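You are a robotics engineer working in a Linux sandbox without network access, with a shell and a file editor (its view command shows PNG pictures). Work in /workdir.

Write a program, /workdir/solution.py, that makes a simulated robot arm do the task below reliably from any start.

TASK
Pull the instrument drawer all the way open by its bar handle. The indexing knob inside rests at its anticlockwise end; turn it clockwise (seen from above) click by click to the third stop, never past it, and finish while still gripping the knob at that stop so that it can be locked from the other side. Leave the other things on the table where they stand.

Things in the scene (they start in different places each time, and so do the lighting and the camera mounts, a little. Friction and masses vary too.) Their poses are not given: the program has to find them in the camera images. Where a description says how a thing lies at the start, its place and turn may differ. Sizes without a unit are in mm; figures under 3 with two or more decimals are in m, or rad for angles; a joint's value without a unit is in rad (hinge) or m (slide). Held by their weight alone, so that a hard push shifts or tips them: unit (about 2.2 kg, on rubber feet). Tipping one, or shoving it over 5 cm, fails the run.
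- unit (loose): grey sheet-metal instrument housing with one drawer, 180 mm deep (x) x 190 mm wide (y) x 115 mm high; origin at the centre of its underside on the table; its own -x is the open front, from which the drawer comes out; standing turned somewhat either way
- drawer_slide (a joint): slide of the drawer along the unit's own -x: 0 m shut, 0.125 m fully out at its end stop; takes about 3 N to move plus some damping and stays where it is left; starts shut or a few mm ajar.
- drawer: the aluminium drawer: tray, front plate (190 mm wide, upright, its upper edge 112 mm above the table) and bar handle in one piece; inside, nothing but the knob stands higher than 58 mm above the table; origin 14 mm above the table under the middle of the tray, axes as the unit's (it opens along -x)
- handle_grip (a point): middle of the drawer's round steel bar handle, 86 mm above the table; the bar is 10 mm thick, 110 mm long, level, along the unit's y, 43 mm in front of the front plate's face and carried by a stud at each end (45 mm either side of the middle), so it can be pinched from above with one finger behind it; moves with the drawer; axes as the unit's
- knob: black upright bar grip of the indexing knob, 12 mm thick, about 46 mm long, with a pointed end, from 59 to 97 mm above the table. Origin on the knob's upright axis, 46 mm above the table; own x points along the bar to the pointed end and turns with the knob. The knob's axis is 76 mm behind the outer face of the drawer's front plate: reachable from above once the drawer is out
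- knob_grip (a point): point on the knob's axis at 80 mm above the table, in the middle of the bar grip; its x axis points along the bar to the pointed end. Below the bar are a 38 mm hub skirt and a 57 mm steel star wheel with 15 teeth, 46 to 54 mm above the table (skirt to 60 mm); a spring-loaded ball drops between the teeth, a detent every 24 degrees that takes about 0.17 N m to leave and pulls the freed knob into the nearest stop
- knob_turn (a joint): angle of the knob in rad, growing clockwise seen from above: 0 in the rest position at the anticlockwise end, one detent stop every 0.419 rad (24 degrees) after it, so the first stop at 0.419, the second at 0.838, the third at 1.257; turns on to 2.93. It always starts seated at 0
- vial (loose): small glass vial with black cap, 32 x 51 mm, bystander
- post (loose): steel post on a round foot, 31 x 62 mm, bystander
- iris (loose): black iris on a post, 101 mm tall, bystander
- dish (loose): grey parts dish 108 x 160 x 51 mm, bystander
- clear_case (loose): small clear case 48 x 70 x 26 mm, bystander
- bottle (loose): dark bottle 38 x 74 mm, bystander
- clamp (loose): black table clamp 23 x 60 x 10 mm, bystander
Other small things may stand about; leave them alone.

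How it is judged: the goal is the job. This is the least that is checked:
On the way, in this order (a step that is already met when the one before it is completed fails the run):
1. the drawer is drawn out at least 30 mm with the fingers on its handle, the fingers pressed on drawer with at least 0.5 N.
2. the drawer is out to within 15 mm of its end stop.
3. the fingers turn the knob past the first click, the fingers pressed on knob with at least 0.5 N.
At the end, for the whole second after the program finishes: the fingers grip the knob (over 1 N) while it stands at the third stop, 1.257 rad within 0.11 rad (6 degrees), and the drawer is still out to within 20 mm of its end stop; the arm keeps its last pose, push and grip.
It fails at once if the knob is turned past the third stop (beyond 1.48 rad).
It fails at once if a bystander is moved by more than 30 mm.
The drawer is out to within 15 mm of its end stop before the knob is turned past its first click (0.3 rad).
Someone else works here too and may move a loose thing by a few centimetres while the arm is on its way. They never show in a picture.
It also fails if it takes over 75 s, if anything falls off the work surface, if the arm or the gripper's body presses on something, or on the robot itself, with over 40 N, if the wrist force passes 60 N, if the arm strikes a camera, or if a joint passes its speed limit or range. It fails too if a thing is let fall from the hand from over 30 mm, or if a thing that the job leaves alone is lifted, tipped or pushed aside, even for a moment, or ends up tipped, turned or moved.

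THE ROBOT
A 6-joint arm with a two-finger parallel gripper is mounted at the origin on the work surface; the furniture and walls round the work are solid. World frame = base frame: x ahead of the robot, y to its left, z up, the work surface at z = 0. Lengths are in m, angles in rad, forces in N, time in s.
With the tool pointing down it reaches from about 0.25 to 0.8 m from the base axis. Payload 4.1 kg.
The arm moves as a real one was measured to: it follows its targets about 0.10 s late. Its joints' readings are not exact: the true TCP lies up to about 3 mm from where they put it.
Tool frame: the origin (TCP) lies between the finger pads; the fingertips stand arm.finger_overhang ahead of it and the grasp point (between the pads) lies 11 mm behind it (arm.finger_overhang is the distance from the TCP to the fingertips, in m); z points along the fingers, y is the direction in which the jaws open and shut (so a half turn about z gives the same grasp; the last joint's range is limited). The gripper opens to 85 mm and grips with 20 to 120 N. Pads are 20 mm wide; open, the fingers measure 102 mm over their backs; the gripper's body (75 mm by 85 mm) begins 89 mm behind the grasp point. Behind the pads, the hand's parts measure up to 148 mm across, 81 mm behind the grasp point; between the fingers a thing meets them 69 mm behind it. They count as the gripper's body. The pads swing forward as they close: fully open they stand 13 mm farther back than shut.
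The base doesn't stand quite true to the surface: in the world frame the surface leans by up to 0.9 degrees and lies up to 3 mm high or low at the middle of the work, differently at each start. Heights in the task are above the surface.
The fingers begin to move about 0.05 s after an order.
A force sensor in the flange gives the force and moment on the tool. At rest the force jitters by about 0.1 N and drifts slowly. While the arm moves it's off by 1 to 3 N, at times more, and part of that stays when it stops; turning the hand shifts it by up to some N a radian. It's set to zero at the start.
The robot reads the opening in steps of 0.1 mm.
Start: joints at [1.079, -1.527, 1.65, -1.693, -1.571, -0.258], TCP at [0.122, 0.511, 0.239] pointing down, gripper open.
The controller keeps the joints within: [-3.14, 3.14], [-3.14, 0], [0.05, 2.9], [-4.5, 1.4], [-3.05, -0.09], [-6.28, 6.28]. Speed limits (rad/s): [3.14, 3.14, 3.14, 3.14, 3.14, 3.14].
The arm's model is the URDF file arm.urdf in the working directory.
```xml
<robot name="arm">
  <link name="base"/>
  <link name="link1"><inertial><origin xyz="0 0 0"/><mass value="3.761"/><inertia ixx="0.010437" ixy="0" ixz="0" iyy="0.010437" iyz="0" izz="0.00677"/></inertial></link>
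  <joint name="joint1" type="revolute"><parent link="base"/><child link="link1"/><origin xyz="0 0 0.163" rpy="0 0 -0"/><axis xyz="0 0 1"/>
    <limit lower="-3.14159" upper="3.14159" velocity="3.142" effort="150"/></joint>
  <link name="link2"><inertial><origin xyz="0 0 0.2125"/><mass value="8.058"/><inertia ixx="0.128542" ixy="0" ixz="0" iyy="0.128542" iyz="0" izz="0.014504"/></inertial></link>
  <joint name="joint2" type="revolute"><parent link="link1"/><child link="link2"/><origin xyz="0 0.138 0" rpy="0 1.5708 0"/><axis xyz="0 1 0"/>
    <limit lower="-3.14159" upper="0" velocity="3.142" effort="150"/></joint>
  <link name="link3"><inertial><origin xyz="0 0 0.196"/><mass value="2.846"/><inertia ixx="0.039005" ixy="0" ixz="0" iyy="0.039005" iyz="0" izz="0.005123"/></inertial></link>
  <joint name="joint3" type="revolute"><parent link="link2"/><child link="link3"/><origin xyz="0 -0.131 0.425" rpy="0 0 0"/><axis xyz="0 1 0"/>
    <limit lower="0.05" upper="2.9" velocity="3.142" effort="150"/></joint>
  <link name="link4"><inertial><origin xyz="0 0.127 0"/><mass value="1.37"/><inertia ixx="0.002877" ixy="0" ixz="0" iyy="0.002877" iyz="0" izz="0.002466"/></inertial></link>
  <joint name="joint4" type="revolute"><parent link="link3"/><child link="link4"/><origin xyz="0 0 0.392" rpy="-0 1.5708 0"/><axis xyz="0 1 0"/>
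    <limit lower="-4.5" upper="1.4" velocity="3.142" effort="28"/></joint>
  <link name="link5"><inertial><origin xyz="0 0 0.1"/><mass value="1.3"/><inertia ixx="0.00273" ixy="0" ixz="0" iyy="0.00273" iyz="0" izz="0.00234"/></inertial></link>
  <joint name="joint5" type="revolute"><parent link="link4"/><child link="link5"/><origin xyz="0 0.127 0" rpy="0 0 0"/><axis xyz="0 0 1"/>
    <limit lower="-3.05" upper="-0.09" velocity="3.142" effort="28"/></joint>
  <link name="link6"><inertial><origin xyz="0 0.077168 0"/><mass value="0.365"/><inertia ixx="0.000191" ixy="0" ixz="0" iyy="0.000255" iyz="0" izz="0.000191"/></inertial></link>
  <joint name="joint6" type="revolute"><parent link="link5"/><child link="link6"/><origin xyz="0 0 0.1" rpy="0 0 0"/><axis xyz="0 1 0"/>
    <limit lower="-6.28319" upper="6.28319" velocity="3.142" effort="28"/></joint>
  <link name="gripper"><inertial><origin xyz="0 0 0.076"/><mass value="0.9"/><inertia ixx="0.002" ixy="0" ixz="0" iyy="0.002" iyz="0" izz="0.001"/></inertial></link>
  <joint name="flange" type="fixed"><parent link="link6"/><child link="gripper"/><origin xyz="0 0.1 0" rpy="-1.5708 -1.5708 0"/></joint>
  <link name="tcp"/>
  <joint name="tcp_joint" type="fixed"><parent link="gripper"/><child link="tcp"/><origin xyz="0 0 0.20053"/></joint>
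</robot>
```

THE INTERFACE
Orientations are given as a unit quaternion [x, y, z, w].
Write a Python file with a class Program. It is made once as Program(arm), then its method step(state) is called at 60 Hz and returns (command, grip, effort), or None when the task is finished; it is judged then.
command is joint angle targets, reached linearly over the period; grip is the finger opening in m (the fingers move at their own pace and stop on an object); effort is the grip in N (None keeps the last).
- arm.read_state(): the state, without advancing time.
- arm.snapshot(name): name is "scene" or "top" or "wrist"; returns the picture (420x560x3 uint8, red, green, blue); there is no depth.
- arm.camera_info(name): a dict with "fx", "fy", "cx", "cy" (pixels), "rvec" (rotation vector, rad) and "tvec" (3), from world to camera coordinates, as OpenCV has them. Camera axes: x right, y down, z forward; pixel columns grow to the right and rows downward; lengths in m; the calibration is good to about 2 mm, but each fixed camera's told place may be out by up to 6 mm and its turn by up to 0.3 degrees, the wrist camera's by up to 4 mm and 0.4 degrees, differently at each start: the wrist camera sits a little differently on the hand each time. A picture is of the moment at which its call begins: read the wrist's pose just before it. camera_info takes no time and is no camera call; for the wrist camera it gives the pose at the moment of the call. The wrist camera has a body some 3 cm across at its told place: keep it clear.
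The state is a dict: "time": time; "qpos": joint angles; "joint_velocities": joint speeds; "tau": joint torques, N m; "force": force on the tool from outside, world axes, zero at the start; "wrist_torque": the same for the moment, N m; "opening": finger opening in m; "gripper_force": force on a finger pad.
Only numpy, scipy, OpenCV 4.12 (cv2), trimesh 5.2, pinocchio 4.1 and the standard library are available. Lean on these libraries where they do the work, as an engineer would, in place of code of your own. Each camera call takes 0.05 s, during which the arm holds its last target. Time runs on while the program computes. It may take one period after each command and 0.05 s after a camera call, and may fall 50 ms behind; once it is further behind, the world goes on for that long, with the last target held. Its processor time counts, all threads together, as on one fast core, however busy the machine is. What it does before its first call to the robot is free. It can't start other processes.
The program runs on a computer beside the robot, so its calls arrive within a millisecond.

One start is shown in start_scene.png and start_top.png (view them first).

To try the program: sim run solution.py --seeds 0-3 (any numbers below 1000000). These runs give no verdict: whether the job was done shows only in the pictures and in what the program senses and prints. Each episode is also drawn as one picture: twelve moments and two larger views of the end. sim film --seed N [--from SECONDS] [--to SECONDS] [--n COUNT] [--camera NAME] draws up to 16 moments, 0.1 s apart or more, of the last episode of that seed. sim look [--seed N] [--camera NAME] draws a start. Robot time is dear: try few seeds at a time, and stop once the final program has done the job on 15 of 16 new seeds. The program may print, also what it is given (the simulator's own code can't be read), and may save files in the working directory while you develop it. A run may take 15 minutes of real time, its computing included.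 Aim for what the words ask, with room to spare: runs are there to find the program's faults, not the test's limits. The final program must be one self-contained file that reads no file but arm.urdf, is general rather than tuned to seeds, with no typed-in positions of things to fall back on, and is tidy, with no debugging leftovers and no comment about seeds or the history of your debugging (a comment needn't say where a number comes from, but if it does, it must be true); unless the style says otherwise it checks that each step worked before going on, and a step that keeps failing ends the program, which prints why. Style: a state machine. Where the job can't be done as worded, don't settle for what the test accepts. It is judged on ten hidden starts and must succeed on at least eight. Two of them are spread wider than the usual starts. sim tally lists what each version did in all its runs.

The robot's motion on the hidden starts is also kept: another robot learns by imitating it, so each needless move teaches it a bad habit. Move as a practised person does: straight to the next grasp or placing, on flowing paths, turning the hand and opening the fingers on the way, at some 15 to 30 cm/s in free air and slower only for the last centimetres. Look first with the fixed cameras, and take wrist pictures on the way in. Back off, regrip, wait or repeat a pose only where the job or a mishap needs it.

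View /workdir/start_scene.png

View /workdir/start_top.png

```bash
cd /workdir; ls -la; sim --help; sim run --help; sim look --help; sim film --help; nproc; python3 --version
```

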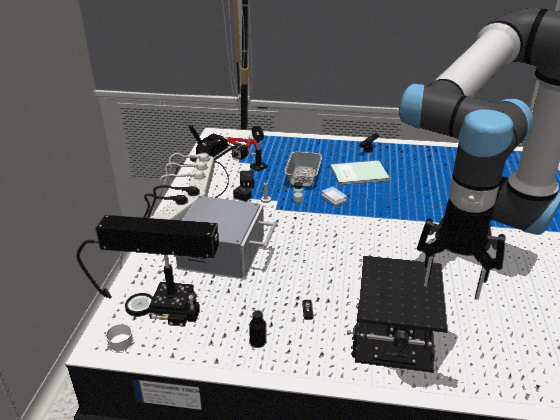

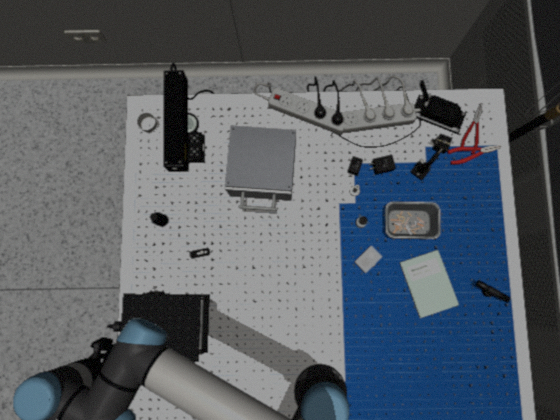

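```text
total 808
drwxr-xr-x  3 agent agent   4096 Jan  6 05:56 .
drwxr-xr-x 23 root  root    4096 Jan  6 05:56 ..
-rw-r--r--  1 agent agent   2854 Jan  1  1970 arm.urdf
drwxr-xr-x  2 agent agent   4096 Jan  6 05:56 pics
-rw-r--r--  1 agent agent 411420 Jan  1  1970 start_scene.png
-rw-r--r--  1 agent agent 396209 Jan  1  1970 start_top.png
usage: sim [-h] {run,look,film,tally} ...

positional arguments:
  {run,look,film,tally}

options:
  -h, --help            show this help message and exit
usage: sim run [-h] [--seeds SEEDS] [--film] program

positional arguments:
  program

options:
  -h, --help     show this help message and exit
  --seeds SEEDS
  --film
usage: sim look [-h] [--seed SEED] [--camera CAMERA]

options:
  -h, --help       show this help message and exit
  --seed SEED
  --camera CAMERA
usage: sim film [-h] [--seed SEED] [--from START] [--to STOP] [--n N]
                [--camera CAMERA]

options:
  -h, --help       show this help message and exit
  --seed SEED
  --from START
  --to STOP
  --n N
  --camera CAMERA
4
Python 3.13.15
```

```bash
cd /workdir; for s in 1 2; do sim look --seed $s; done; sim look --seed 1 --camera wrist;  sim look --seed 1 --camera top; ls pics; sim tally; python3 -c "import matplotlib, PIL"
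```

```text
picture: /workdir/pics/look_1.png
picture: /workdir/pics/look_2.png
picture: /workdir/pics/look_3.png
picture: /workdir/pics/look_4.png
look_1.png
look_2.png
look_3.png
look_4.png
no runs yet
Traceback (most recent call last):
  File "<string>", line 1, in <module>
    import matplotlib, PIL
ModuleNotFoundError: No module named 'matplotlib'
```

```bash
cd /workdir; for s in 2 3 4 5 6 7 8 9; do sim look --seed $s --camera top; done; python3 -c "
import cv2,numpy as np
ims=[cv2.imread(f'pics/look_{i}.png') for i in range(4,13)]
print([i.shape for i in ims])
cv2.imwrite('m.png',np.vstack([np.hstack(ims[i:i+3]) for i in (0,3,6)]))
ims=[cv2.imread(f'pics/look_{i}.png') for i in range(1,4)]
cv2.imwrite('m2.png',np.hstack(ims))
"
```

View /workdir/m.png

View /workdir/m2.png

```text
picture: /workdir/pics/look_5.png
picture: /workdir/pics/look_6.png
picture: /workdir/pics/look_7.png
picture: /workdir/pics/look_8.png
picture: /workdir/pics/look_9.png
picture: /workdir/pics/look_10.png
picture: /workdir/pics/look_11.png
picture: /workdir/pics/look_12.png
[(420, 560, 3), (420, 560, 3), (420, 560, 3), (420, 560, 3), (420, 560, 3), (420, 560, 3), (420, 560, 3), (420, 560, 3), (420, 560, 3)]
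```

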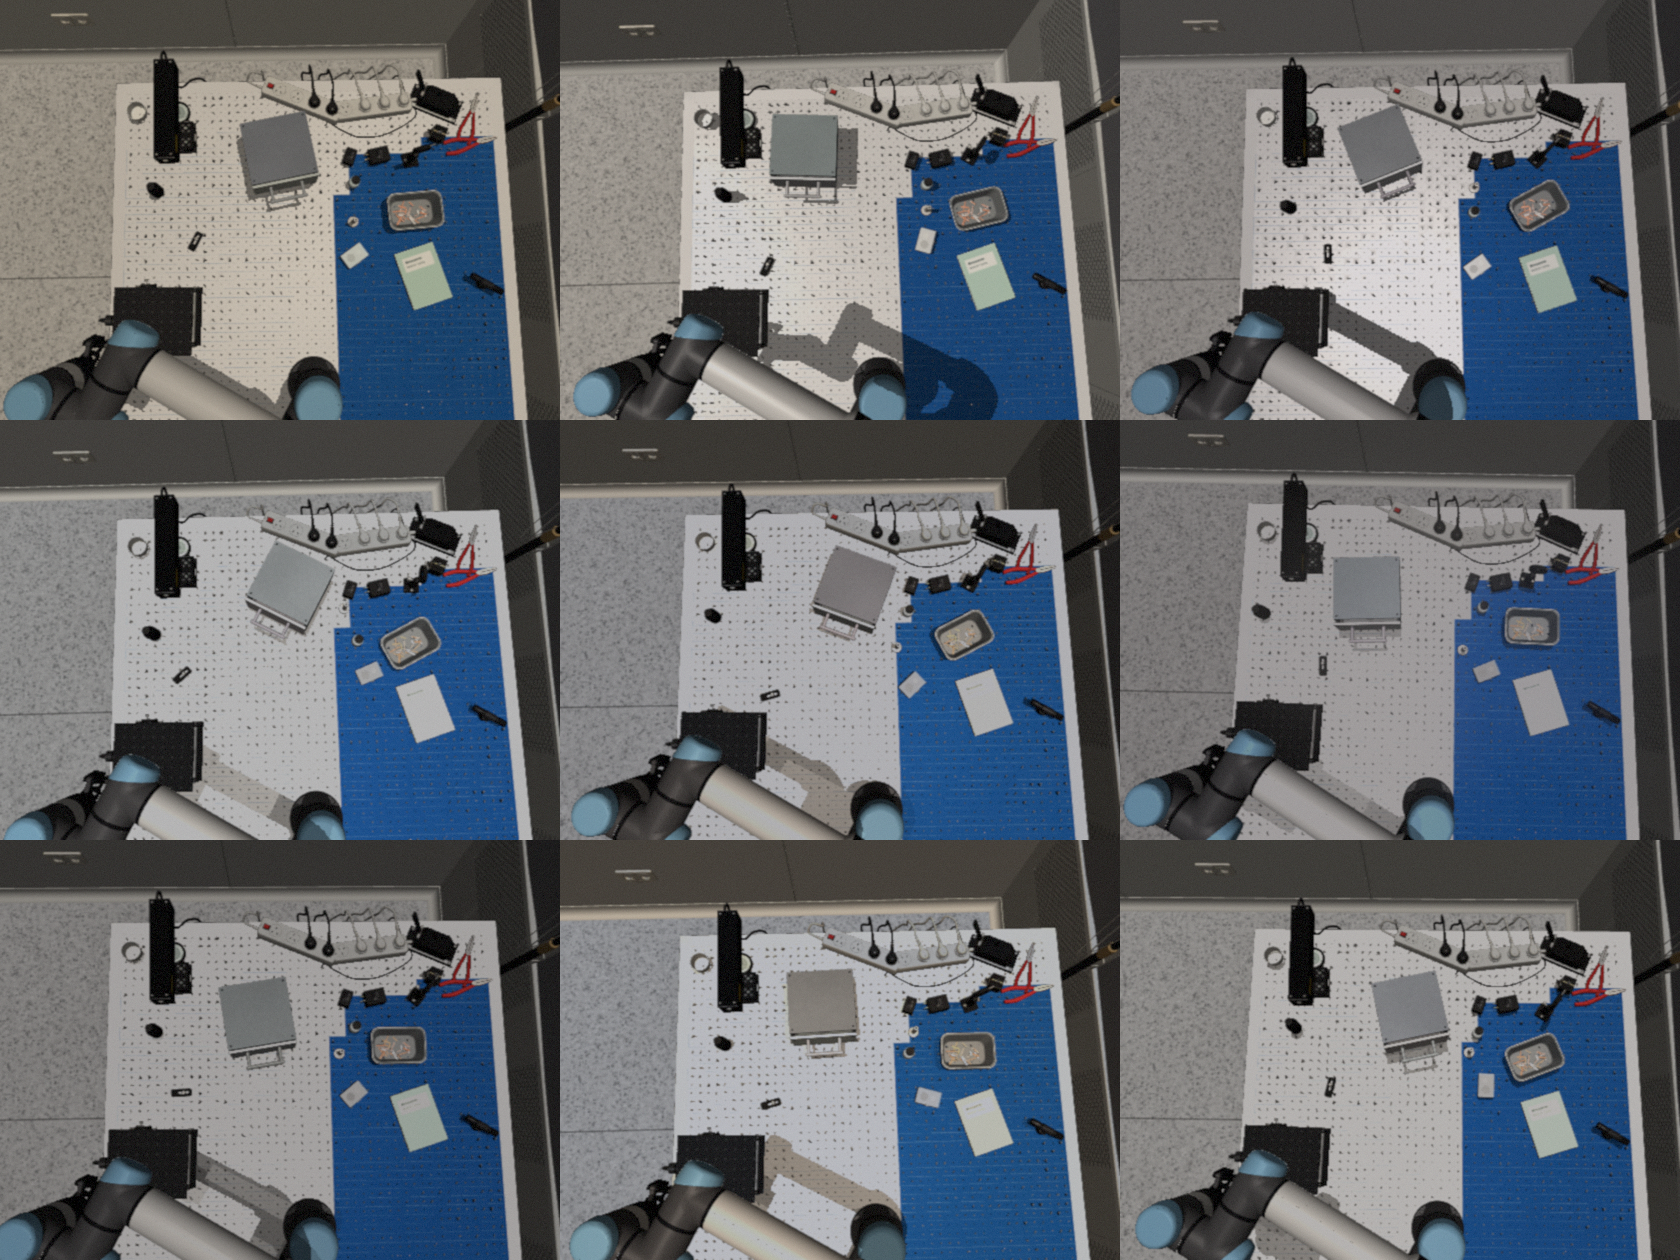

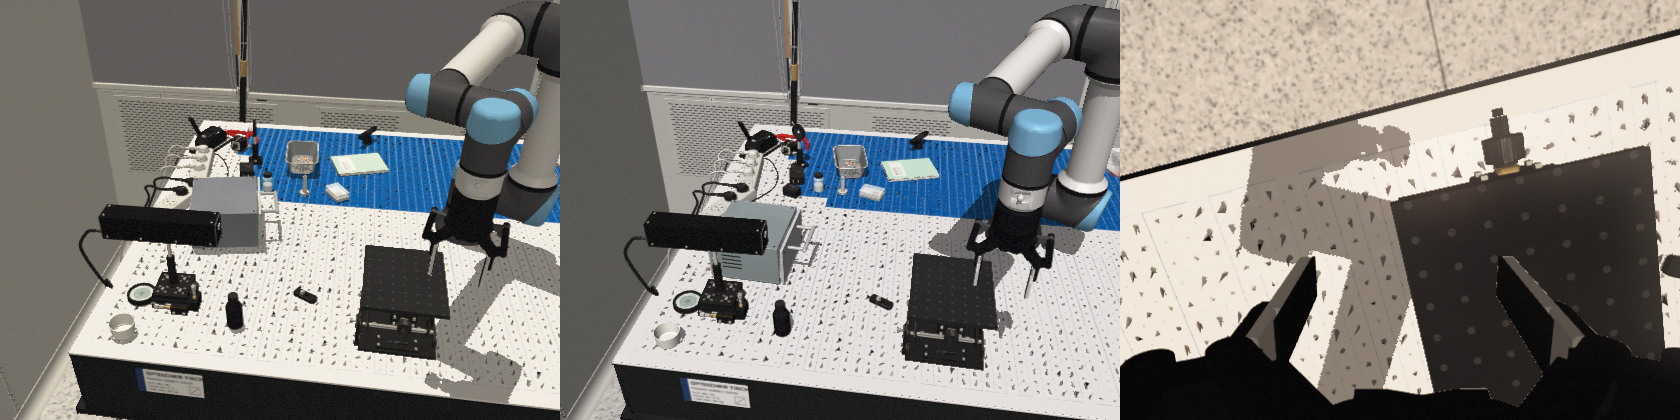

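```bash
cd /workdir; mkdir -p data; cat > probe0.py <<'E'
import numpy as np, pickle, time, os
class Program:
    def __init__(s, arm): s.arm=arm
    def step(s, st):
        a=s.arm
        d={n:(a.camera_info(n),a.snapshot(n)) for n in ('top','scene','wrist')}
        d['state']=st
        k=len([f for f in os.listdir('data') if f.startswith('p0')])
        pickle.dump(d,open(f'data/p0_{k}.pkl','wb'))
        print(a.finger_overhang,[x for x in dir(a) if x[0]!='_'],st)
        for n in ('top','scene','wrist'): print(n,d[n][0])
E
sim run probe0.py --seeds 1-2; ls data
```

```text
seed 1: ran (1.45 s)
  peaks (forces smoothed over 0.04 s; joint_speed as a share of its limit): {'wrist_N': 0.02, 'joint_speed': 0.0}
  printed:
    0.008 ['Unreachable', 'camera_info', 'finger_overhang', 'read_state', 'snapshot'] {'time': 0.0, 'qpos': array([ 1.078896, -1.527096,  1.649604, -1.6932  , -1.5708  , -0.258096]), 'joint_velocities': array([-7.20320736e-05,  2.64402884e-04, -1.13072877e-03,  6.12169678e-05,
            1.19276036e-03,  1.33151988e-03]), 'tau': array([-3.68083207e-01, -2.44766888e+01, -2.29788247e+01, -2.52852855e+00,
           -5.69862821e-03,  9.29212191e-03]), 'force': array([0., 0., 0.]), 'wrist_torque': array([0.00667977, 0.00445292, 0.00251701]), 'gripper_force': 0.0, 'opening': 0.08536}
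    top {'fx': 461.89861738266546, 'fy': 461.89861738266546, 'cx': 287.70986237081155, 'cy': 212.55260682825826, 'rvec': array([ 2.14772159, -2.18853545,  0.12558547]), 'tvec': array([0.08077475, 0.48562561, 1.33331306])}
    scene {'fx': 568.3361641902686, 'fy': 568.3361641902686, 'cx': 275.3507118103833, 'cy': 210.43261850309278, 'rvec': array([ 0.20338883, -2.71964771,  1.43679134]), 'tvec': array([0.53493936, 0.05187977, 1.61429251])}
    wrist {'fx': 394.1347375117, 'fy': 394.1347375117, 'cx': 272.6619295804041, 'cy': 215.70754341085845, 'rvec': array([-2.88936629,  0.33859101,  0.04041729]), 'tvec': array([0.00938823, 0.48123182, 0.54595095])}
seed 2: ran (1.45 s)
  peaks (forces smoothed over 0.04 s; joint_speed as a share of its limit): {'wrist_N': 0.01, 'joint_speed': 0.0}
  printed:
    0.008 ['Unreachable', 'camera_info', 'finger_overhang', 'read_state', 'snapshot'] {'time': 0.0, 'qpos': array([ 1.078908, -1.527096,  1.649604, -1.6932  , -1.5708  , -0.258096]), 'joint_velocities': array([-4.85311406e-04, -4.18927260e-04,  6.99754402e-04, -2.92078833e-06,
            5.62344341e-04, -9.14042571e-04]), 'tau': array([ 1.03847965e-01, -2.51815317e+01, -2.29133309e+01, -2.50123773e+00,
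           -2.40050525e-03, -7.09169528e-03]), 'force': array([0., 0., 0.]), 'wrist_torque': array([-0.00010254,  0.00097042,  0.00073179]), 'gripper_force': 0.0, 'opening': 0.08536}
    top {'fx': 461.89861738266546, 'fy': 461.89861738266546, 'cx': 287.70986237081155, 'cy': 212.55260682825826, 'rvec': array([ 2.10646094, -2.17154015,  0.1386245 ]), 'tvec': array([0.0917965 , 0.50115537, 1.34403046])}
    scene {'fx': 568.3361641902686, 'fy': 568.3361641902686, 'cx': 275.3507118103833, 'cy': 210.43261850309278, 'rvec': array([ 0.19048426, -2.72276136,  1.41995094]), 'tvec': array([0.4994511 , 0.05822304, 1.60371905])}
    wrist {'fx': 394.1347375117, 'fy': 394.1347375117, 'cx': 272.6619295804041, 'cy': 215.70754341085845, 'rvec': array([-2.88936612,  0.33859105,  0.04041739]), 'tvec': array([0.00939189, 0.48122922, 0.54595117])}
2 run
p0_0.pkl
p0_1.pkl
```

```bash
cd /workdir; cat > t0.py <<'E'
import numpy as np,pickle,cv2,pinocchio as pin
np.set_printoptions(precision=4,suppress=True)
m=pin.buildModelFromUrdf('arm.urdf');D=m.createData()
for k in (0,1):
  d=pickle.load(open(f'data/p0_{k}.pkl','rb'))
  pin.framesForwardKinematics(m,D,d['state']['qpos']);T=D.oMf[m.getFrameId('tcp')].homogeneous
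  print(T)
  for n in ('top','scene','wrist'):
    c=d[n][0];R=cv2.Rodrigues(c['rvec'])[0];C=np.eye(4);C[:3,:3]=R.T;C[:3,3]=-R.T@c['tvec']
    print(n,C[:3])
  print(np.linalg.inv(T)@C)
ims=[cv2.imread(f'pics/look_{i}.png')[90:230,190:350] for i in range(4,13)]
ims=[cv2.resize(i,None,fx=3.5,fy=3.5,interpolation=cv2.INTER_CUBIC) for i in ims]
cv2.imwrite('m.png',np.vstack([np.hstack(ims[i:i+3]) for i in (0,3,6)]))
E
python3 t0.py
```

View /workdir/m.png

```text
[[ 0.2317  0.9728 -0.      0.1216]
 [ 0.9728 -0.2317 -0.0001  0.5107]
 [-0.0001 -0.     -1.      0.2391]
 [ 0.      0.      0.      1.    ]]
top [[-0.0292 -0.9891  0.1444  0.3043]
 [-0.9994  0.0314  0.013   0.0585]
 [-0.0174 -0.1439 -0.9894  1.4036]]
scene [[-0.9902 -0.0795  0.1145  0.3156]
 [-0.1394  0.5668 -0.812   1.3388]
 [-0.0003 -0.82   -0.5723  0.9658]]
wrist [[ 0.9729 -0.2249 -0.054   0.1286]
 [-0.2312 -0.9464 -0.2253  0.5806]
 [-0.0004  0.2317 -0.9728  0.4196]]
[[ 0.0004 -0.9728 -0.2316  0.0696]
 [ 1.      0.0005 -0.0003 -0.0095]
 [ 0.0004 -0.2316  0.9728 -0.1805]
 [ 0.      0.      0.      1.    ]]
[[ 0.2317  0.9728 -0.      0.1216]
 [ 0.9728 -0.2317 -0.0001  0.5107]
 [-0.0001 -0.     -1.      0.2391]
 [ 0.      0.      0.      1.    ]]
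top [[-0.0191 -0.9939  0.109   0.3389]
 [-0.9998  0.0184 -0.0075  0.0818]
 [ 0.0054 -0.1091 -0.994   1.3779]]
scene [[-0.9896 -0.0888  0.1135  0.3507]
 [-0.1438  0.5572 -0.8178  1.3683]
 [ 0.0094 -0.8256 -0.5641  0.9485]]
wrist [[ 0.9729 -0.2249 -0.054   0.1286]
 [-0.2312 -0.9464 -0.2253  0.5806]
 [-0.0004  0.2317 -0.9728  0.4196]]
[[ 0.0004 -0.9728 -0.2316  0.0696]
 [ 1.      0.0005 -0.0003 -0.0095]
 [ 0.0004 -0.2316  0.9728 -0.1805]
 [ 0.      0.      0.      1.    ]]
```

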